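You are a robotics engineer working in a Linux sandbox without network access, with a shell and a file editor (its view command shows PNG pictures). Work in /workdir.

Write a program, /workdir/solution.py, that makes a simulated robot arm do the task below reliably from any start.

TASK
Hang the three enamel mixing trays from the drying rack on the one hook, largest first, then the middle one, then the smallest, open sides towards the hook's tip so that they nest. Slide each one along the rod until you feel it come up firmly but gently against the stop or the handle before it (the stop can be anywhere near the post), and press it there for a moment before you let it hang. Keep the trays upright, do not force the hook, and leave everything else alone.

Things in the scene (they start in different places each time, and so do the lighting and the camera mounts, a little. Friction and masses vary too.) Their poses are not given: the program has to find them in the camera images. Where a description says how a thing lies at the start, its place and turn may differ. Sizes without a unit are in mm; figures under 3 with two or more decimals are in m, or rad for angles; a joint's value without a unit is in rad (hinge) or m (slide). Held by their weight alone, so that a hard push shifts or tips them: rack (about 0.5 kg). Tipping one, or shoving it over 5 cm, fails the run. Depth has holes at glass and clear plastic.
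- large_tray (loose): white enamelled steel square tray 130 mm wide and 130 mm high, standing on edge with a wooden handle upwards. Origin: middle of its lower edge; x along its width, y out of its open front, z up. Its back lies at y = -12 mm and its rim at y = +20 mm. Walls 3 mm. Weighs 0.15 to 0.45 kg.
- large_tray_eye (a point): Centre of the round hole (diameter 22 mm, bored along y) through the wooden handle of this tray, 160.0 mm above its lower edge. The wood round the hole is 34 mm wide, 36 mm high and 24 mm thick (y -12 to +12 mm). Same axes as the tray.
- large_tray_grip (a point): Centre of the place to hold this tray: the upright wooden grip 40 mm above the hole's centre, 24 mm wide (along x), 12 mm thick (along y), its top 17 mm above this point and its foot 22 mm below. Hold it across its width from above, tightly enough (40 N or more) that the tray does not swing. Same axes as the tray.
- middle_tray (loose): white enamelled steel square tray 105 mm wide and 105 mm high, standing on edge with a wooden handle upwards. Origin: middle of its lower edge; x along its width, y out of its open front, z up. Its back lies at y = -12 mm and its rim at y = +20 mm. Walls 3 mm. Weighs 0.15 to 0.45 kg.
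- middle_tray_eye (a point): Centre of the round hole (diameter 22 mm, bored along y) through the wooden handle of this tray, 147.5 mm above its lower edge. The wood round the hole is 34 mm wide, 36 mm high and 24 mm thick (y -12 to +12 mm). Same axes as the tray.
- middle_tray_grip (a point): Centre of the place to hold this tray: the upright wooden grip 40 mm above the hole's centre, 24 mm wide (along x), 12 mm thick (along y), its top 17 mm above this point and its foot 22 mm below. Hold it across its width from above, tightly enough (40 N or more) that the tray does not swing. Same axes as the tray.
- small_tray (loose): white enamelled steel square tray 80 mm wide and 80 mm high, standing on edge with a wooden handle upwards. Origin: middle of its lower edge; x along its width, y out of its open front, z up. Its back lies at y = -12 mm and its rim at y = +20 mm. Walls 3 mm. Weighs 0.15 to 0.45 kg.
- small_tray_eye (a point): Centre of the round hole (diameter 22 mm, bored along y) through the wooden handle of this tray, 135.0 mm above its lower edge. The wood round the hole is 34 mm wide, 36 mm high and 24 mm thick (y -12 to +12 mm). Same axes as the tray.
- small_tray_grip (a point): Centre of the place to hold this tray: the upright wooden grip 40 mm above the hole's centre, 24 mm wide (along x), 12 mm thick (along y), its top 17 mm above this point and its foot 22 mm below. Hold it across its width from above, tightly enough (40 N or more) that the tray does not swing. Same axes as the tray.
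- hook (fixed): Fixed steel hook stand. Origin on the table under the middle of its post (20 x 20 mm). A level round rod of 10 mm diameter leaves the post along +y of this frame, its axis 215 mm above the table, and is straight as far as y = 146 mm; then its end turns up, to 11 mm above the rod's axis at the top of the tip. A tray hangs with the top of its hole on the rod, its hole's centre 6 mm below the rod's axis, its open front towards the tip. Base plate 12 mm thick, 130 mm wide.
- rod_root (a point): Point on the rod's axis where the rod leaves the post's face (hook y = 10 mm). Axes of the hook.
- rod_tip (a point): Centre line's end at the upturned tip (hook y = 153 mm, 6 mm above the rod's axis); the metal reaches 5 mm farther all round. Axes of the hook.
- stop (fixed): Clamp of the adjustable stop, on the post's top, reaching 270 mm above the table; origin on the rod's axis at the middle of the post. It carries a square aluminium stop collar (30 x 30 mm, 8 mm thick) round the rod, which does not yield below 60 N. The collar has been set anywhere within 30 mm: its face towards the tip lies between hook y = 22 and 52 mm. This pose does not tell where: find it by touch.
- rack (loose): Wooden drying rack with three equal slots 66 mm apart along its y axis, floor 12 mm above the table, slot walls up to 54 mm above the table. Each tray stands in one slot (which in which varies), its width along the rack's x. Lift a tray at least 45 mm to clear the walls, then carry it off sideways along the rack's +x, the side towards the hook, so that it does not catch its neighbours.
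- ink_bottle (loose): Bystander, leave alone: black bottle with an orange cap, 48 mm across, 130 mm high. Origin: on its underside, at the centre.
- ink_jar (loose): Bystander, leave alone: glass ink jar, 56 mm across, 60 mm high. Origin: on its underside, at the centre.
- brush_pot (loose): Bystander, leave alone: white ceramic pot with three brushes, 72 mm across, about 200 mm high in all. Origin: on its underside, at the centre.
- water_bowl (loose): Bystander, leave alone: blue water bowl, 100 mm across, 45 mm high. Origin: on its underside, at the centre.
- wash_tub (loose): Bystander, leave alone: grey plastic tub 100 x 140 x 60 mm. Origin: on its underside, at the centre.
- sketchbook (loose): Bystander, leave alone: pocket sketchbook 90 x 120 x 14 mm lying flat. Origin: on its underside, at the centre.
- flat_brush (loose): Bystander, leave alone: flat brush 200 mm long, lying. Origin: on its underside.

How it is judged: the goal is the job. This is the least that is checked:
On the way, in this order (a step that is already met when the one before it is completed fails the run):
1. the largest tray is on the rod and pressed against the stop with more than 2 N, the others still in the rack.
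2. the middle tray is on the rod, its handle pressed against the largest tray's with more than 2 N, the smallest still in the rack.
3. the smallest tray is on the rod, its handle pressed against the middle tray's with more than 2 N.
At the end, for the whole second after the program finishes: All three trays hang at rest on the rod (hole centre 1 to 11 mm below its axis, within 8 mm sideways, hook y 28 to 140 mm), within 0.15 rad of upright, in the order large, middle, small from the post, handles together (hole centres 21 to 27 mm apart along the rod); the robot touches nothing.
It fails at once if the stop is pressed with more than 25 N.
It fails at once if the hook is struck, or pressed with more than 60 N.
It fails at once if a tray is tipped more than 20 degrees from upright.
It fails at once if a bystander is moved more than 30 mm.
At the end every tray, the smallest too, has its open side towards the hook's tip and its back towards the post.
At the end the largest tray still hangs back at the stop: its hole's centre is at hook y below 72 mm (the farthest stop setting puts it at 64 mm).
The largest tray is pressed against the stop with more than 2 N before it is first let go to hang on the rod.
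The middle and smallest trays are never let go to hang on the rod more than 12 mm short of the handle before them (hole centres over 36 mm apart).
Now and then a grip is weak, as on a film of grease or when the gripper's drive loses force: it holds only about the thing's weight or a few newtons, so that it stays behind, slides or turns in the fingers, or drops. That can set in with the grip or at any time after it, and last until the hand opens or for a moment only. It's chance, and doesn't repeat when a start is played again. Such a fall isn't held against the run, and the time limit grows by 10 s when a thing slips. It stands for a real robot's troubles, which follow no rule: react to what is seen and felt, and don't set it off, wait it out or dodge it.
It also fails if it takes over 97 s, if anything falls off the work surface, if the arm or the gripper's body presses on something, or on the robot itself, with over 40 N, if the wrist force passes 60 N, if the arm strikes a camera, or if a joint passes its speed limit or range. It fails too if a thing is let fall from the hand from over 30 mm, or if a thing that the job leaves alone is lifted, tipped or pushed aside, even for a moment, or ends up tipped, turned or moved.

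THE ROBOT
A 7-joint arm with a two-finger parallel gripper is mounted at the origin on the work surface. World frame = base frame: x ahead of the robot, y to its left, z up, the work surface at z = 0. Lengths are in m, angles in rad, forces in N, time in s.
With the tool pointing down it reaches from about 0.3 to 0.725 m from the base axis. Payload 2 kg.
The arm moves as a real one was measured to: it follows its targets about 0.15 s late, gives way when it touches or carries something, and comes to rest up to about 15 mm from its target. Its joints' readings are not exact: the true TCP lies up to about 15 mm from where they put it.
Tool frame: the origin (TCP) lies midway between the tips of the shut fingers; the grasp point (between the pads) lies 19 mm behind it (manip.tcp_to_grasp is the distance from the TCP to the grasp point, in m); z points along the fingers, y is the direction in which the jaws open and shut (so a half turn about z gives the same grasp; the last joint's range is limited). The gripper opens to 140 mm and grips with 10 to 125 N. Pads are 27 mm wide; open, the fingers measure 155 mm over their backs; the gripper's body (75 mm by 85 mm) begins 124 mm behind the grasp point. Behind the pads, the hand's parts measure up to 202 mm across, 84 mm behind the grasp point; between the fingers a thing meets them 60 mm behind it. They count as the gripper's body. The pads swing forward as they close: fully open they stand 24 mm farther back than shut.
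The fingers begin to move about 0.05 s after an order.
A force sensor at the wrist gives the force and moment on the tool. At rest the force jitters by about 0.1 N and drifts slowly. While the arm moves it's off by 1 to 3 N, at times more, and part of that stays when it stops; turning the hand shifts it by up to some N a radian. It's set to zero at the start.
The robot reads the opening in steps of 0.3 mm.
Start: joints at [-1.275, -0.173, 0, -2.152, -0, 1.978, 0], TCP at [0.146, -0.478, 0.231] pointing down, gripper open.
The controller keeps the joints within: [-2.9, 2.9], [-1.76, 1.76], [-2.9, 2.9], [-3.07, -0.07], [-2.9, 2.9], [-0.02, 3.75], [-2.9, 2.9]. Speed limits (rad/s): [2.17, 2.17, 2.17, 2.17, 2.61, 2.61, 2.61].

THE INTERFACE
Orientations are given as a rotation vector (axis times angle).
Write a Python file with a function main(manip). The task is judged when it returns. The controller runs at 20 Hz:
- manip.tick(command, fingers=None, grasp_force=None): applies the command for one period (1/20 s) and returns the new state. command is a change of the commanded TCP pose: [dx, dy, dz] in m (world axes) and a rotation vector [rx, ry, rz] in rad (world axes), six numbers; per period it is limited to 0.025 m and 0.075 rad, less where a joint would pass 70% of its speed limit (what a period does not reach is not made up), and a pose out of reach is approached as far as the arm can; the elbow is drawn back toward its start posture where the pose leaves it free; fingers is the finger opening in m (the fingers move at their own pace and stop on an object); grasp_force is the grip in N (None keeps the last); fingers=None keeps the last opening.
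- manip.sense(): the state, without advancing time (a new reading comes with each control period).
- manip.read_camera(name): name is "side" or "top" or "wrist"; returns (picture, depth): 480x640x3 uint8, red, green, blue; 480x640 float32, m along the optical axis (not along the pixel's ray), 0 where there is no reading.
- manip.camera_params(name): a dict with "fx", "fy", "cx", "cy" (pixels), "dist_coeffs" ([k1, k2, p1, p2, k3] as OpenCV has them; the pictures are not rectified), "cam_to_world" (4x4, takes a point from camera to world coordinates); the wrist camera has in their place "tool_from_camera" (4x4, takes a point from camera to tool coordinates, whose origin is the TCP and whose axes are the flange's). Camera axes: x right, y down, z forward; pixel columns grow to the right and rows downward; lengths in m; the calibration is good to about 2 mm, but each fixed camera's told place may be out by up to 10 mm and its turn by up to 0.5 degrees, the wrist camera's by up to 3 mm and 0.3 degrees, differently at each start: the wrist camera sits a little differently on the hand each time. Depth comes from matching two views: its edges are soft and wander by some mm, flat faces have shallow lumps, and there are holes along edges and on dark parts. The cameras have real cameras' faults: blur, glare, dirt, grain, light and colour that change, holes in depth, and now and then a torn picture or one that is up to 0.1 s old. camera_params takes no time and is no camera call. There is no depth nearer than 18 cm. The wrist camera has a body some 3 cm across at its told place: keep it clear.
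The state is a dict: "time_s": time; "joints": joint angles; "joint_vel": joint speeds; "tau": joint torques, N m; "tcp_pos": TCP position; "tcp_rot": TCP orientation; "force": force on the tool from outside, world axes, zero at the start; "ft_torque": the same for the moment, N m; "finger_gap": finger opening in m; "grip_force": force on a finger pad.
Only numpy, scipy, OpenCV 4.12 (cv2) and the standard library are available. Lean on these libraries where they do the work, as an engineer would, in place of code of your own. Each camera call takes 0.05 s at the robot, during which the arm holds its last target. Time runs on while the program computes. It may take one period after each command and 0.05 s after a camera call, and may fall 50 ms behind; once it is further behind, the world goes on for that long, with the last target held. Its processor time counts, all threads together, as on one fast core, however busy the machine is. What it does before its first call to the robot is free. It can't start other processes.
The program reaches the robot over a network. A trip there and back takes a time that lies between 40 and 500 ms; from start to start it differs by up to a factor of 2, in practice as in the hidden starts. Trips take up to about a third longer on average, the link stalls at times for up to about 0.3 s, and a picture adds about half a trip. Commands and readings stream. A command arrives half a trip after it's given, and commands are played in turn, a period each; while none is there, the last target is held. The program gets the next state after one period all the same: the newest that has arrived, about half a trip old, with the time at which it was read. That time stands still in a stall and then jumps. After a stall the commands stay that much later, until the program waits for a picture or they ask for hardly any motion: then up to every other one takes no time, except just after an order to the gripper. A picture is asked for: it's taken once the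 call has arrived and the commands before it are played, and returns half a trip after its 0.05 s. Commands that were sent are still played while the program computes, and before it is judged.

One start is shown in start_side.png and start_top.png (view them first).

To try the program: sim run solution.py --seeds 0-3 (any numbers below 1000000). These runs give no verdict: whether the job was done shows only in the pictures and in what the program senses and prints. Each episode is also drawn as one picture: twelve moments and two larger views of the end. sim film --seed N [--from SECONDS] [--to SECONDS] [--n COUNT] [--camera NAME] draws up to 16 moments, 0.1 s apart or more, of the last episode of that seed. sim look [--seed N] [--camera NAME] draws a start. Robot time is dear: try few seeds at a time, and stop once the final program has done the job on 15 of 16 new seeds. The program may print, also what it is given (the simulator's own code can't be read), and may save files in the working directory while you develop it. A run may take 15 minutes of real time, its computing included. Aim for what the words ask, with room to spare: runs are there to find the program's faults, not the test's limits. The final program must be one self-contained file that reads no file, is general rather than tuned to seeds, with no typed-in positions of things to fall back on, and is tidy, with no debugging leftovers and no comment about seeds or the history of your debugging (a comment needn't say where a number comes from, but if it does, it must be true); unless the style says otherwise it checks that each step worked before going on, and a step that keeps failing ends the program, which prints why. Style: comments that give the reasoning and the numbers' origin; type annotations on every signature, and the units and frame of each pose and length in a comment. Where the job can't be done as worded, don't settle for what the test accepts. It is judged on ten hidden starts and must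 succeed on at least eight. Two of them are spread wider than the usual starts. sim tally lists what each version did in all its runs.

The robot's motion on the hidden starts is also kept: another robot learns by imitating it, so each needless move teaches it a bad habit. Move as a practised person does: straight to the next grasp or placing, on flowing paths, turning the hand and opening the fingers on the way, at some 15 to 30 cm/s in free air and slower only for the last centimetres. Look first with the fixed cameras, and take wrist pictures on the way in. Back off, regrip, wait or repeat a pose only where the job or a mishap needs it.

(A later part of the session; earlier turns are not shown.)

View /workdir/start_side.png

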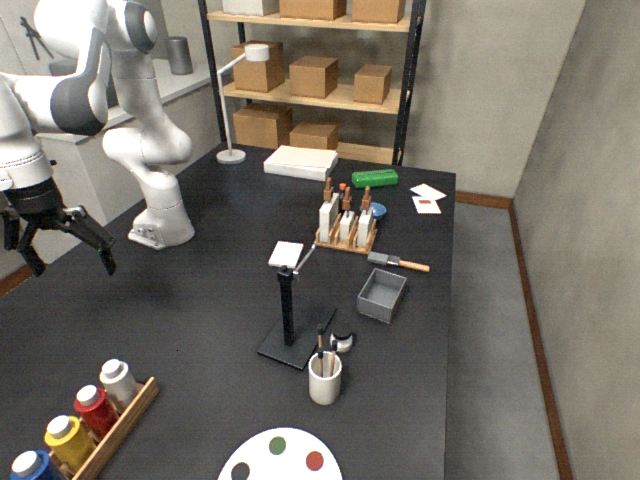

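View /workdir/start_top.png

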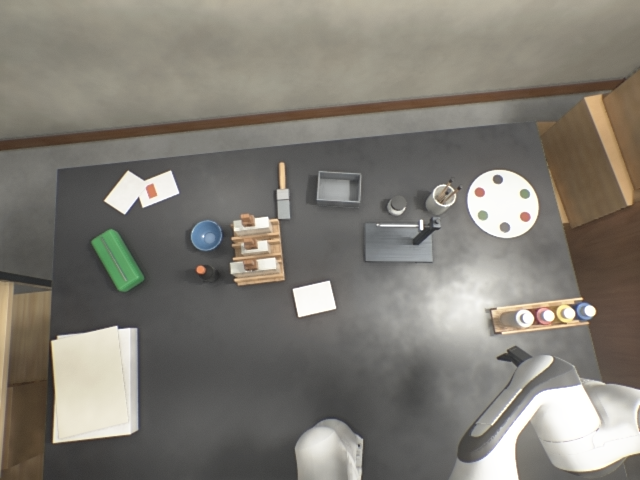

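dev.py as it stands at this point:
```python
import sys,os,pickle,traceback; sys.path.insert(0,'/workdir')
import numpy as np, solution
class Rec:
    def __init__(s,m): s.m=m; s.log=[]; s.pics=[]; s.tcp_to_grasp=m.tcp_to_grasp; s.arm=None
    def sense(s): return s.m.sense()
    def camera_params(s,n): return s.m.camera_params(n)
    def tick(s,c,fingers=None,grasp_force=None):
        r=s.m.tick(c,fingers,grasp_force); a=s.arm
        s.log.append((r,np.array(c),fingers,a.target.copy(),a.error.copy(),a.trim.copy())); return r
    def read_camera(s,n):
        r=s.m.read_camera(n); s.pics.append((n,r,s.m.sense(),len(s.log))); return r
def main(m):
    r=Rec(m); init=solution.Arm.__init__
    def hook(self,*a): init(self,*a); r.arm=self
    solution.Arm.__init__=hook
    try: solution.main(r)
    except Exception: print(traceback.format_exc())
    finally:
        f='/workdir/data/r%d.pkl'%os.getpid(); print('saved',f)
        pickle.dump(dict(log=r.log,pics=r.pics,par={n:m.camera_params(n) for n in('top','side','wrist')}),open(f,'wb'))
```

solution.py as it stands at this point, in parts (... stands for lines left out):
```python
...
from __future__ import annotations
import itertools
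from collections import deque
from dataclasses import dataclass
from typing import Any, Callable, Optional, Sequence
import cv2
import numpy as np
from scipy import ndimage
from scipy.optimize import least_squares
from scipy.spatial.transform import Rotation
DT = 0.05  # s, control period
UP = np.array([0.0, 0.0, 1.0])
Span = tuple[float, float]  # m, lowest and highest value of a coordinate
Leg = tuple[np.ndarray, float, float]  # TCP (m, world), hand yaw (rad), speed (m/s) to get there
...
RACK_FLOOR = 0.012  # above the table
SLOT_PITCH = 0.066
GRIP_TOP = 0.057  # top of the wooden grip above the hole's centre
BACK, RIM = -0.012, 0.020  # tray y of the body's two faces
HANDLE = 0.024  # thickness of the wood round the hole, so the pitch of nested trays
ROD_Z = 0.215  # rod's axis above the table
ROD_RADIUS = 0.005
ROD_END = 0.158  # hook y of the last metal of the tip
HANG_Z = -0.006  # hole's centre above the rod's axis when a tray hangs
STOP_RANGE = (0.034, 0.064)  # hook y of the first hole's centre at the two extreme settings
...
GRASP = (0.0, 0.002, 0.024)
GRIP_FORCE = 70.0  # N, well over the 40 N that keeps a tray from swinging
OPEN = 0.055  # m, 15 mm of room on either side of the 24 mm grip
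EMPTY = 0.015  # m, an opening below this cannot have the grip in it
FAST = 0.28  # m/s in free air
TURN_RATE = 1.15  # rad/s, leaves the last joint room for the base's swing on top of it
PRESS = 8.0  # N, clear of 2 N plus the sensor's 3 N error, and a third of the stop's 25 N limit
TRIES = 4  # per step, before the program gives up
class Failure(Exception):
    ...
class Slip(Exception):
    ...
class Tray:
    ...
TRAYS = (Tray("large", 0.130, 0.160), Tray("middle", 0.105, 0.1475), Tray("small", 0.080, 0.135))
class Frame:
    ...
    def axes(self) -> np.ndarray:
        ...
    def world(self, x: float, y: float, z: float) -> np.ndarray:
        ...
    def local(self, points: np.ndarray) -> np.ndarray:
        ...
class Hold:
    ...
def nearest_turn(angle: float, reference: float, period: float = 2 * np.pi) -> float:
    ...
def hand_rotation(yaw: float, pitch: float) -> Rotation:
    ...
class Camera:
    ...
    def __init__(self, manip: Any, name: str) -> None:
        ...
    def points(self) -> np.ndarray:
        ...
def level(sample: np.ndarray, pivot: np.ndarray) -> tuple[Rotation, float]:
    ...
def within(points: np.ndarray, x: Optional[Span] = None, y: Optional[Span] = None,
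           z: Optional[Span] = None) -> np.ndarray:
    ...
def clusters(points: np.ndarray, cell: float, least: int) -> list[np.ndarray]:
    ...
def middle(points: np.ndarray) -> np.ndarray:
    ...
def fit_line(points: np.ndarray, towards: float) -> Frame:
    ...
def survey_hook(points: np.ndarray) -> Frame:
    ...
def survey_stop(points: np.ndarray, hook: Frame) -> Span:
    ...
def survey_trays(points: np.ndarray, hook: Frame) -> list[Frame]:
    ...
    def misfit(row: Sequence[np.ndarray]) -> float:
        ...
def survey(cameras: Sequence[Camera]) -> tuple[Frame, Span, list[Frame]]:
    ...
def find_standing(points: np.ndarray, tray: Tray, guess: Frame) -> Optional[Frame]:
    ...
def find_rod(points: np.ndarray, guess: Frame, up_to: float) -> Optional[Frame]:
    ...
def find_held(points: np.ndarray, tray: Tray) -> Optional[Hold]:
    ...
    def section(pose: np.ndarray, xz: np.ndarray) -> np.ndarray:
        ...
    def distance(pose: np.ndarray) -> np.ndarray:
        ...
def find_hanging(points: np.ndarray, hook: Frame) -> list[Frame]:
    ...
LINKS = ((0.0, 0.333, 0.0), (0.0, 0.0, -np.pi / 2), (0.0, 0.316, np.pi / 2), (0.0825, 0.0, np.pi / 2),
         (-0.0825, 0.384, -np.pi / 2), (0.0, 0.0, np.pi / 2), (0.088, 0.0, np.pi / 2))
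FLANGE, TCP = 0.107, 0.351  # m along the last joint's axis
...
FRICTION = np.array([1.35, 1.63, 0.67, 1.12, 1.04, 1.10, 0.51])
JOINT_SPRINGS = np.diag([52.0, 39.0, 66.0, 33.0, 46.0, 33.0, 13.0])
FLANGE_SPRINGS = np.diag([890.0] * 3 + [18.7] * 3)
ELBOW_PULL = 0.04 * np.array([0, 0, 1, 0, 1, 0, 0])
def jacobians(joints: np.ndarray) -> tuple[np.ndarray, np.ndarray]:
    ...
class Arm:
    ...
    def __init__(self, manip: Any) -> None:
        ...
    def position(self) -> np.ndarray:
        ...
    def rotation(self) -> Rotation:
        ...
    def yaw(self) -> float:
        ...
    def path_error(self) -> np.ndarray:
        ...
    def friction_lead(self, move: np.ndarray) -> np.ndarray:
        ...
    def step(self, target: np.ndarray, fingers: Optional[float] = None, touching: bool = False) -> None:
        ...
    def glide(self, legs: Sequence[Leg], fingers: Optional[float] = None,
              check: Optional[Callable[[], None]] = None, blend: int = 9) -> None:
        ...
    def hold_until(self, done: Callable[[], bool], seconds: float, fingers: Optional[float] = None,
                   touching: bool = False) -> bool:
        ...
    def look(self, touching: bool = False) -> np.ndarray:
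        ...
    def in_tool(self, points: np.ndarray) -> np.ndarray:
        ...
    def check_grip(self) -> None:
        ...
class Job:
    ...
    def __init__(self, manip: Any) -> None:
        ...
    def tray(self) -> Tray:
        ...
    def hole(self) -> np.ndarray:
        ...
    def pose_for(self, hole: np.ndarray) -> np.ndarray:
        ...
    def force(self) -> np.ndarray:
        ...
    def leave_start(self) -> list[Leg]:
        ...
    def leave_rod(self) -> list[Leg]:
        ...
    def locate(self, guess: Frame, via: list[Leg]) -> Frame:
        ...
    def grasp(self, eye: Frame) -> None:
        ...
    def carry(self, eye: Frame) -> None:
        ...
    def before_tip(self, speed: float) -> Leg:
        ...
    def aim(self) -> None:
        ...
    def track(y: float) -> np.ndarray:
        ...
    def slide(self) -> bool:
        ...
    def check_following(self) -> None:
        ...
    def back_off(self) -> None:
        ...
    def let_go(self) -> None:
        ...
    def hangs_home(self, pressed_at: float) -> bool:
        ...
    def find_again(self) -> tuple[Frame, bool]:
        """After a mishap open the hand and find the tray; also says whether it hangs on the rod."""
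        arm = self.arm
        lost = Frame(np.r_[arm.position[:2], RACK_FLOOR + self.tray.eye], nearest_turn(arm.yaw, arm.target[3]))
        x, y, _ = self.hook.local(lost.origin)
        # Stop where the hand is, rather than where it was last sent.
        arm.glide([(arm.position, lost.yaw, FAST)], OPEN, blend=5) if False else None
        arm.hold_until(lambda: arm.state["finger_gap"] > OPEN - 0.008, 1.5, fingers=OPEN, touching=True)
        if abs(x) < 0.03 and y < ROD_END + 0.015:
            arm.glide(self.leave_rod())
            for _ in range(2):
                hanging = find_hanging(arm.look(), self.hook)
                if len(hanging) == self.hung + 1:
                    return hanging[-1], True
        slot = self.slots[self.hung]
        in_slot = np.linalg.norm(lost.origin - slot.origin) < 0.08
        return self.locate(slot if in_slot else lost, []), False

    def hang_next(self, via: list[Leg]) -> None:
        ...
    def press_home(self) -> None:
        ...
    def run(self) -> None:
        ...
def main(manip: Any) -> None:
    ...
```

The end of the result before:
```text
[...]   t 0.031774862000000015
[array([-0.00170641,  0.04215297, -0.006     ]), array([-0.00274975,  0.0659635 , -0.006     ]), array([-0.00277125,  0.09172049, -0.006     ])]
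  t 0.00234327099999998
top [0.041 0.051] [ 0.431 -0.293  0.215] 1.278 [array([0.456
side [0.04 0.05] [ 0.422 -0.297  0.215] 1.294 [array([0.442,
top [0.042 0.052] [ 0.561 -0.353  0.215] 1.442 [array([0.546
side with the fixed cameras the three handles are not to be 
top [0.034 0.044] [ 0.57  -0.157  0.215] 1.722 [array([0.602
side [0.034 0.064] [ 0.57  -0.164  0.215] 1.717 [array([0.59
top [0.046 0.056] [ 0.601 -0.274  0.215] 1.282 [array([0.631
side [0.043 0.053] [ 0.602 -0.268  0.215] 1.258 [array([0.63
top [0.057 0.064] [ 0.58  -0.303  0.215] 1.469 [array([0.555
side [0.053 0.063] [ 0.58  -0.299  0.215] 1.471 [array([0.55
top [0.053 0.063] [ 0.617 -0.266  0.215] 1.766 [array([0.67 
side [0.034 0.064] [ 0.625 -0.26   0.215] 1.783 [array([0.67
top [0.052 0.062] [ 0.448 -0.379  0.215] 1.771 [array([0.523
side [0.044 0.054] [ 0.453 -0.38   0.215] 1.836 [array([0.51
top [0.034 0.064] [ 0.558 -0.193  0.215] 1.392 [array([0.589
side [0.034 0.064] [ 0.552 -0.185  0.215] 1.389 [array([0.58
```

```bash
cd /workdir; python3 - <<'E'
s=open('solution.py').read()
s=s.replace('''        # Stop where the hand is, rather than where it was last sent.
        arm.glide([(arm.position, lost.yaw, FAST)], OPEN, blend=5) if False else None
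''','')
open('solution.py','w').write(s)
E
sim run dev.py --seeds 1-2
```

```text
seed 1: ran (37.75 s, 0.07 s of it while the program computed)
  peaks (forces smoothed over 0.04 s; joint_speed as a share of its limit): {'wrist_N': 8.26, 'joint_speed': 0.58}
  printed:
    stop (0.04149458409957644, 0.05149458409957643)
    large rect 128.4 32.4 front 4.1
    grasp 5.42 0.021373 68.24981354176998 [ 0.   0.  23.6]
    rod n 1961 len 95.0 top 4.9
    held [-0.6 22.1 -3.9] side 1.1 w 126.9 in 0.94
    hook shift 8.43 [-4.200e+00  1.475e+02 -1.000e-01] -0.0068
       8.43 222.0 [  4.2 222.   16.5] [0. 0. 0.] [-3. -3.  7.] 69
       8.58 216.0 [  4.2 222.   16.5] [-0.1  0.2 -0.1] [-13.   6.   3.] 69
       8.73 202.0 [  2.6 220.3  14.8] [0.9 0.8 0.4] [-11.   4.   0.] 69
       8.88 188.0 [ -2.5 213.    7.3] [-0.1  1.3 -0.7] [-7. -7. -0.] 69
       9.03 181.1 [ -4.1 194.1   4.3] [ 0.1 -0.5 -0.7] [ -5. -13.   0.] 69
       9.18 176.9 [ -1.7 181.9   4.9] [ 0.4 -0.4  0. ] [-1. -8.  2.] 69
       9.33 169.3 [ -0.  179.3   5.2] [ 0.   1.1 -0. ] [ 1. -3.  0.] 69
       9.47 161.8 [  0.  175.2   5.3] [ 0.   0.8 -0.1] [ 1. -2. -2.] 69
       9.63 154.3 [ -0.9 165.8   4.4] [-0.3  0.2 -0. ] [ 2. -2. -1.] 69
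       9.78 146.6 [ -1.3 158.1   3.1] [-0.4  0.2  0.3] [ 2. -3. -0.] 69
       9.93 135.6 [ -0.8 150.2   2.7] [ 0.4  0.9 -0.3] [ 3. -4. -1.] 69
       10.07 118.7 [ -0.4 141.6   3. ] [0.7 1.  0.6] [ 4. -2. -1.] 69
       10.22 100.7 [ -1.5 127.6  -1.1] [0.6 0.9 0.4] [ 4. -2. -0.] 69
       10.38 82.7 [ -2.8 107.1  -5.1] [ 1.1  0.1 -0.1] [ 3. -6.  1.] 69
       10.53 67.9 [-0.9 88.3 -4.3] [ 0.1  0.  -0.6] [ 4. -2.  2.] 69
       10.68 60.5 [ 0.7 72.3 -3.6] [-0.4 -0.5  0.1] [6. 5. 2.] 69
       10.83 56.6 [ 1.1 61.  -4.1] [-0.5  0.3 -0.1] [5. 6. 1.] 69
       10.97 52.8 [ 1.7 58.  -4.5] [0.2 0.4 0.3] [ 2.  3. -1.] 69
       11.13 49.1 [ 1.9 55.5 -4.1] [ 0.1  0.8 -0.1] [ 1.  2. -3.] 69
       11.28 45.3 [ 1.2 51.4 -3.6] [0.1 0.6 0.1] [ 1.  1. -2.] 69
       11.43 41.6 [ 0.6 50.3 -3.5] [0.3 3.3 0.3] [-1.  1. -2.] 69
       11.58 37.9 [ 0.4 50.  -3.5] [0.9 5.1 0.7] [-3. -1. -4.] 69
       11.72 35.5 [ 0.3 49.9 -3.5] [0.7 6.5 0.9] [-8. -2. -5.] 69
       11.88 34.7 [ 0.2 49.7 -3.4] [0.7 7.9 0.9] [-13.  -2.  -6.] 69
       12.03 34.5 [ 0.2 49.7 -3.5] [1.1 7.9 1.1] [-16.  -3.  -6.] 69
    release 12.78 [ 1.7 50.1 -5.7] [-0.   0.4  3.1]
    hanging [48.9] pressed at 49.7
    middle rect 102.7 32.2 front 3.5
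    grasp 17.62 0.021054 69.17763672252477 [ 0.1 -0.  24.2]
    rod n 1798 len 85.0 top 5.0
    held [ 1.6 25.4  0.6] side 1.0 w 101.9 in 0.89
    hook shift 20.57 [ 1.000e-01  1.583e+02 -0.000e+00] 0.0025
       20.57 199.8 [  0.8 199.8   7.3] [0. 0. 0.] [-5.  7.  7.] 69
       20.72 193.8 [  1.1 199.7   7.3] [-0.2  0.5 -0. ] [-14.  23.   7.] 69
       20.87 182.1 [  0.4 196.7   6.3] [-0.2  0.5 -0.4] [-8. 17.  4.] 69
       21.02 173.2 [  0.8 190.    4.2] [ 0.2  1.9 -0.4] [ 1.  8. -1.] 69
       21.18 165.7 [  0.7 178.1   4.1] [ 0.   0.6 -1.1] [ 4.  5. -2.] 69
       21.32 158.2 [ -0.  167.7   5.1] [-0.1  0.3 -0.2] [ 6.  4. -0.] 69
       21.47 150.7 [ -0.5 161.4   4.3] [-0.1  0.8 -0.1] [ 6.  3. -0.] 69
       21.62 142.0 [ -0.5 153.7   2.7] [-0.3  0.3 -0.8] [ 6.  1. -1.] 69
       21.77 128.2 [ -0.3 145.1   2.4] [ 0.4  1.  -0.3] [ 7. -0. -1.] 69
       21.93 110.2 [ -0.7 134.2   1.2] [-0.1  1.  -0.1] [ 6.  1. -0.] 69
       22.07 93.2 [ -3.2 117.3  -3.8] [ 0.5  1.2 -0.5] [ 3. -4.  1.] 69
       22.23 83.8 [-2.7 97.5 -5.2] [ 0.7  0.2 -0.4] [ 3. -5.  2.] 69
       22.37 79.2 [-0.5 84.8 -4.4] [-0.4 -0.1 -0.2] [4. 0. 2.] 69
       22.52 75.5 [ 1.  79.9 -3.8] [-0.2  0.3  0.2] [3. 3. 0.] 69
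       22.68 71.7 [ 1.2 77.9 -3.8] [0.3 1.  0.1] [ 1.  2. -2.] 69
       22.82 68.0 [ 0.7 74.2 -3.9] [0.5 1.5 0.2] [ 0.  0. -2.] 69
       22.98 64.2 [ 0.5 74.  -4. ] [ 0.4  3.5 -0.1] [-4.  1. -3.] 69
       23.12 60.8 [ 0.5 73.8 -3.9] [0.2 5.2 0.1] [-8.  1. -3.] 69
       23.27 58.5 [ 0.4 73.5 -3.8] [0.3 6.6 0.5] [-13.   1.  -5.] 69
       23.42 57.5 [ 0.3 73.3 -3.8] [0.6 7.8 0.6] [-17.   0.  -6.] 69
       23.57 57.4 [ 0.2 73.2 -3.8] [0.4 8.3 0.5] [-19.  -1.  -7.] 69
    release 24.32 [ 1.6 74.  -5.5] [0.3 0.8 3.1]
    hanging [49.5 74. ] pressed at 73.3
    small rect 78.5 32.1 front 3.9
    grasp 28.91 0.021373 68.27982354909182 [-1.1 -0.  24.2]
    rod n 1324 len 65.0 top 4.9
    held [-1.4 21.6  4.7] side 1.0 w 78.3 in 0.88
    hook shift 31.73 [-1.100e+00  1.575e+02 -1.000e-01] 0.0141
       31.73 198.1 [  3.7 198.1   9.3] [0. 0. 0.] [-1. 15. 10.] 68
       31.88 192.1 [  3.3 197.4   9.8] [ 0.1  0.  -0.1] [-13.  20.  10.] 68
       32.02 182.8 [  2.2 195.8   8.8] [-0.6  0.9 -0.5] [-7. 14.  4.] 68
       32.18 177.6 [1.000e-01 1.883e+02 4.600e+00] [ 0.2  0.6 -0.7] [ 1.  4. -0.] 68
       32.33 169.8 [1.000e-01 1.798e+02 4.200e+00] [ 0.5  0.3 -0.4] [ 1.  1. -0.] 68
       32.48 162.3 [  0.4 172.5   6. ] [-0.2  0.5 -0.5] [ 2.  3. -1.] 68
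       32.62 154.8 [-1.000e-01  1.654e+02  5.500e+00] [ 0.3  0.3 -0.3] [ 3.  3. -1.] 68
       32.78 147.3 [ -0.8 157.4   3.2] [ 0.1  0.6 -0.1] [ 3.  1. -1.] 68
       32.93 136.7 [ -0.4 149.7   2.4] [0.2 0.6 0.2] [ 4. -1. -1.] 68
       33.08 120.5 [-1.000e-01  1.404e+02  2.900e+00] [0.3 0.3 0.1] [ 5. -0. -0.] 68
       33.23 110.0 [ -2.4 126.7  -0.7] [0.4 0.3 0.6] [ 5. -2. -0.] 68
       33.38 104.9 [ -3.4 110.9  -4.6] [-0.5 -0.6 -0.6] [ 3. -8.  1.] 68
       33.52 101.2 [ -1.3 104.3  -4.6] [-0.4  0.1 -0.3] [ 2. -5.  1.] 68
       33.67 97.4 [  0.7 102.5  -3.9] [ 0.6  0.9 -0.1] [ 2. -1. -1.] 68
       33.83 93.7 [ 1.  99.3 -3.4] [ 0.6  1.1 -0.3] [ 2.  1. -2.] 68
       33.98 89.9 [ 0.7 98.6 -3.7] [0.5 2.6 0.2] [-2.  2. -1.] 68
       34.13 86.2 [ 0.7 98.3 -3.6] [0.7 4.3 0.4] [-7.  2. -1.] 68
       34.28 83.2 [ 0.6 98.1 -3.6] [0.6 6.  0.6] [-11.   2.  -1.] 68
       34.43 81.7 [ 0.5 98.  -3.6] [0.9 7.4 0.8] [-16.   1.  -2.] 68
       34.58 81.4 [ 0.5 97.9 -3.6] [0.8 8.1 1.2] [-19.   1.  -2.] 68
       34.73 81.4 [ 0.5 97.9 -3.5] [0.8 8.2 1. ] [-20.  -0.  -3.] 68
    release 35.38 [ 1.4 98.4 -6. ] [0.4 0.6 1.9]
    hanging [50.4 74.5 98.1] pressed at 97.9
    All three trays hang nested on the hook.
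    saved /workdir/data/r6443.pkl
seed 2: ran (40.63 s, 0.07 s of it while the program computed)
  peaks (forces smoothed over 0.04 s; joint_speed as a share of its limit): {'wrist_N': 9.54, 'joint_speed': 0.62}
  printed:
    stop (0.05565718028783743, 0.064)
    large rect 128.0 31.7 front 4.5
    grasp 5.72 0.021054 69.56159077584743 [-1.5 -0.  23.1]
    rod n 2083 len 100.0 top 3.8
    held [ -2.6  25.1 -12.6] side -0.7 w 126.6 in 0.95
    hook shift 9.05 [ -6.6 154.1  -1.2] -0.0176
       9.05 214.8 [  4.7 214.8  13.8] [0. 0. 0.] [-3. -3.  9.] 69
       9.19 208.8 [  4.6 214.8  13.7] [-0.  0. -0.] [-13.   7.   7.] 69
       9.35 194.8 [  3.9 215.1  12.6] [0.8 1.3 1.1] [-14.   6.   0.] 69
       9.48 183.9 [ -0.9 207.9   7.4] [-0.3  1.6 -0.5] [-10.  -4.  -0.] 69
       9.62 174.4 [ -4.1 192.6   4.8] [-0.5 -1.  -0.5] [ -3. -13.   0.] 69
       9.79 170.9 [ -3.5 179.5   5.7] [-0.3 -0.9  0.2] [ -2. -11.   3.] 69
       9.94 163.9 [ -1.7 176.7   5. ] [-0.2  0.1 -0.2] [-1. -8.  1.] 69
       10.10 156.4 [ -0.4 173.7   4.5] [ 0.1  0.4 -0.2] [-1. -5. -0.] 69
       10.25 148.9 [ -0.3 167.6   3.8] [-0.1 -0.3  0.2] [ 0. -4. -1.] 69
       10.39 139.3 [ -0.7 159.1   2.8] [-0.5  0.4  0.1] [ 1. -4. -0.] 69
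       10.54 123.8 [ -0.9 150.7   2.8] [-0.1  0.2 -0.3] [ 1. -3.  0.] 69
       10.70 105.8 [ -0.8 141.7   2.9] [0.5 1.8 0.6] [ 2. -2.  0.] 69
       10.84 87.8 [ -1.7 128.   -1.3] [-0.1  0.1 -0. ] [ 4. -2.  0.] 69
       10.99 76.6 [ -2.7 108.5  -4.7] [0.2 0.2 0. ] [ 4. -7.  1.] 69
       11.14 71.2 [-1.4 89.4 -3.9] [-0.5 -0.  -0.3] [ 5. -3.  2.] 69
       11.30 67.5 [ 0.  75.7 -3.9] [-0.5 -0.5  0.3] [5. 1. 2.] 69
       11.45 63.7 [ 1.9 70.9 -4.1] [-0.2 -0.2  0.1] [4. 4. 1.] 69
       11.59 60.0 [ 2.7 69.  -4.1] [ 0.1  0.6 -0.3] [ 3.  5. -2.] 69
       11.75 56.2 [ 2.  64.9 -4. ] [0.3 0.5 0.4] [ 2.  4. -3.] 69
       11.89 52.5 [ 0.9 60.7 -3.9] [-0.1 -0.1  0.1] [ 1.  2. -2.] 69
       12.04 48.7 [ 0.6 60.1 -3.8] [0.2 2.1 0.2] [-2.  2. -1.] 69
       12.19 45.0 [ 0.6 59.9 -3.8] [0.2 4.  0.5] [-7.  1. -1.] 69
       12.35 41.8 [ 0.5 59.7 -3.7] [0.6 6.  0.8] [-12.   1.  -2.] 69
       12.50 40.4 [ 0.4 59.4 -3.6] [0.6 7.3 0.6] [-16.   1.  -3.] 69
       12.65 40.2 [ 0.3 59.2 -3.6] [0.3 8.8 1.1] [-21.   1.  -3.] 69
       12.80 40.2 [ 0.2 59.2 -3.6] [0.5 9.5 1.2] [-24.  -0.  -4.] 69
    release 13.55 [ 1.9 60.1 -5.6] [-0.1  0.6  3.2]
    hanging [59.5] pressed at 59.2
    middle rect 102.6 31.4 front 4.3
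    grasp 18.23 0.021373 60.75487349939067 [-1.8 -0.  24.8]
    rod n 1652 len 75.0 top 5.0
    held [-0.6 25.  -3.8] side -1.0 w 101.7 in 0.94
    hook shift 21.93 [ -1.4 157.1  -0. ] 0.0016
       21.93 199.8 [  3.6 199.8   7.4] [0. 0. 0.] [ -5.  11. -29.] 69
       22.07 193.8 [  3.1 199.8   7.6] [ 0.2 -0.3 -0.3] [-16.  18. -18.] 69
       22.22 183.8 [  1.4 198.4   7.4] [0.2 0.9 0.4] [-11.  11. -18.] 69
       22.36 174.3 [  1.2 191.9   5.5] [ 0.2  1.  -0. ] [ -1.   2. -17.] 69
       22.52 166.8 [  1.1 179.5   4. ] [ 0.2  0.2 -0.7] [ 4. -1. -8.] 69
       22.68 159.3 [  1.1 169.    5. ] [ 0.2 -0.2 -0.1] [ 5. -0. -3.] 69
       22.82 151.8 [  0.3 162.2   4.8] [0.2 0.5 0.5] [ 6.  1. -3.] 69
       22.98 143.6 [ -0.6 154.4   3.2] [-0.4  0.1 -0.5] [ 6. -2. -3.] 69
       23.11 130.8 [ -0.6 147.2   2.4] [-0.3 -0.1 -0.2] [ 6. -3. -3.] 69
       23.27 112.9 [ -0.9 137.1   1.8] [-0.1  0.9  0.1] [ 5. -2. -3.] 69
       23.43 98.8 [ -3. 122.  -3.] [ 0.2  0.6 -0.3] [ 3. -5. -2.] 69
       23.57 92.0 [ -2.1 103.4  -4.3] [ 0.5 -0.6  0.3] [ 1. -6. -0.] 69
       23.73 88.2 [-0.9 92.1 -4.4] [-0.1 -0.7 -0. ] [ 2. -4.  0.] 69
       23.86 84.4 [ 0.5 89.6 -4.1] [0.2 0.1 0.3] [ 1. -1. -2.] 69
       24.02 80.7 [ 1.3 87.2 -3.7] [-0.4  0.5 -0.2] [ 1.  1. -3.] 69
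       24.18 76.9 [ 1.  85.2 -3.8] [0.4 2.4 0.3] [-0.  1. -2.] 69
       24.32 73.2 [ 1.  85.1 -3.8] [0.1 3.4 0.2] [-6.  3. -1.] 69
       24.47 69.6 [ 1.  84.9 -3.7] [0.3 4.7 0.6] [-12.   3.  -1.] 69
       24.62 67.0 [ 0.9 84.7 -3.6] [0.3 6.5 0.6] [-15.   3.  -1.] 69
       24.77 66.0 [ 0.8 84.5 -3.6] [0.1 7.9 0.7] [-21.   3.  -2.] 69
       24.92 66.0 [ 0.8 84.4 -3.5] [0.4 8.6 0.8] [-25.   3.  -2.] 69
    release 25.77 [ 2.  85.3 -5.4] [0.3 0.6 3.2]
    hanging [61.2 84.5] pressed at 84.5
    small rect 77.6 31.3 front 3.6
    grasp 30.56 0.021373 68.23754207820457 [-1.  -0.  25.6]
    rod n 1055 len 50.0 top 5.0
    held [ 0.  22.  -8.8] side -0.0 w 78.4 in 0.91
    hook shift 34.22 [-1.000e-01  1.584e+02  0.000e+00] 0.0
       34.22 197.6 [  3.2 197.6  10.6] [0. 0. 0.] [ -1.   4. -74.] 68
       34.36 191.6 [  3.  197.8  10.4] [-0.3 -0.3  0.1] [-22.   7. -33.] 68
       34.47 182.6 [  2.8 197.   10.2] [ 0.2 -0.1 -0. ] [-17.   6. -30.] 68
       34.67 179.9 [-1.000e-01  1.902e+02  7.300e+00] [-0.   0.  -0.4] [ -8.   0. -30.] 68
       34.81 172.6 [ -1.5 182.6   5.5] [ 0.2 -0.8  0.1] [ -3.  -6. -21.] 68
       34.97 165.1 [ -1.8 180.    5.2] [-0.3  0.5 -0. ] [  0.  -7. -17.] 68
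       35.11 157.6 [ -1.6 174.9   5.4] [-0.2  0.4 -0.5] [  0.  -6. -15.] 68
       35.27 150.1 [ -1.5 164.7   4.8] [ 0.2 -0.7  0.5] [  1.  -3. -12.] 68
       35.42 141.3 [ -1.3 156.9   3.4] [-1.   0.3 -0. ] [ 2. -3. -9.] 68
       35.56 127.8 [1.000e-01 1.501e+02 3.600e+00] [-0.5  0.2 -0. ] [ 3. -2. -7.] 68
       35.71 118.9 [  0.7 141.    3.3] [-0.   0.7  0.1] [ 4. -0. -6.] 68
       35.87 114.5 [ -1.1 126.6  -1.2] [0.2 0.4 0.3] [ 5. -3. -5.] 68
       36.01 110.7 [ -1.1 116.5  -4.3] [ 0.2 -0.5  0.2] [ 5. -6. -3.] 68
       36.16 107.0 [-1.00e-01  1.13e+02 -4.00e+00] [-0.4  0.4 -0. ] [ 4. -4. -4.] 68
       36.31 103.2 [  0.4 110.5  -3.7] [-0.3  0.6  0.1] [ 4. -2. -4.] 68
       36.47 99.5 [  0.6 110.   -3.7] [-0.8  2.2  0.5] [-2.  0. -3.] 68
       36.62 95.7 [  0.8 109.9  -3.7] [-1.   3.7  0.6] [-8.  3. -1.] 68
       36.76 92.4 [  0.9 109.6  -3.7] [-1.1  5.8  1.1] [-14.   5.  -0.] 68
       36.92 91.0 [  1.  109.3  -3.6] [-1.3  7.6  1.4] [-16.   6.  -1.] 68
       37.07 90.8 [  0.9 109.2  -3.6] [-0.7  9.1  1.1] [-20.   7.  -1.] 68
       37.22 90.8 [  0.9 109.2  -3.6] [-0.7  9.3  1.2] [-22.   6.  -2.] 68
    release 38.07 [  1.4 109.1  -5.3] [ 0.2 -0.4  2.3]
    hanging [ 61.4  84.9 108.8] pressed at 109.2
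    All three trays hang nested on the hook.
    saved /workdir/data/r6444.pkl
seed 1 drawn, picture: /workdir/pics/film_13_1.png
seed 2 drawn, picture: /workdir/pics/film_13_2.png
2 run
```

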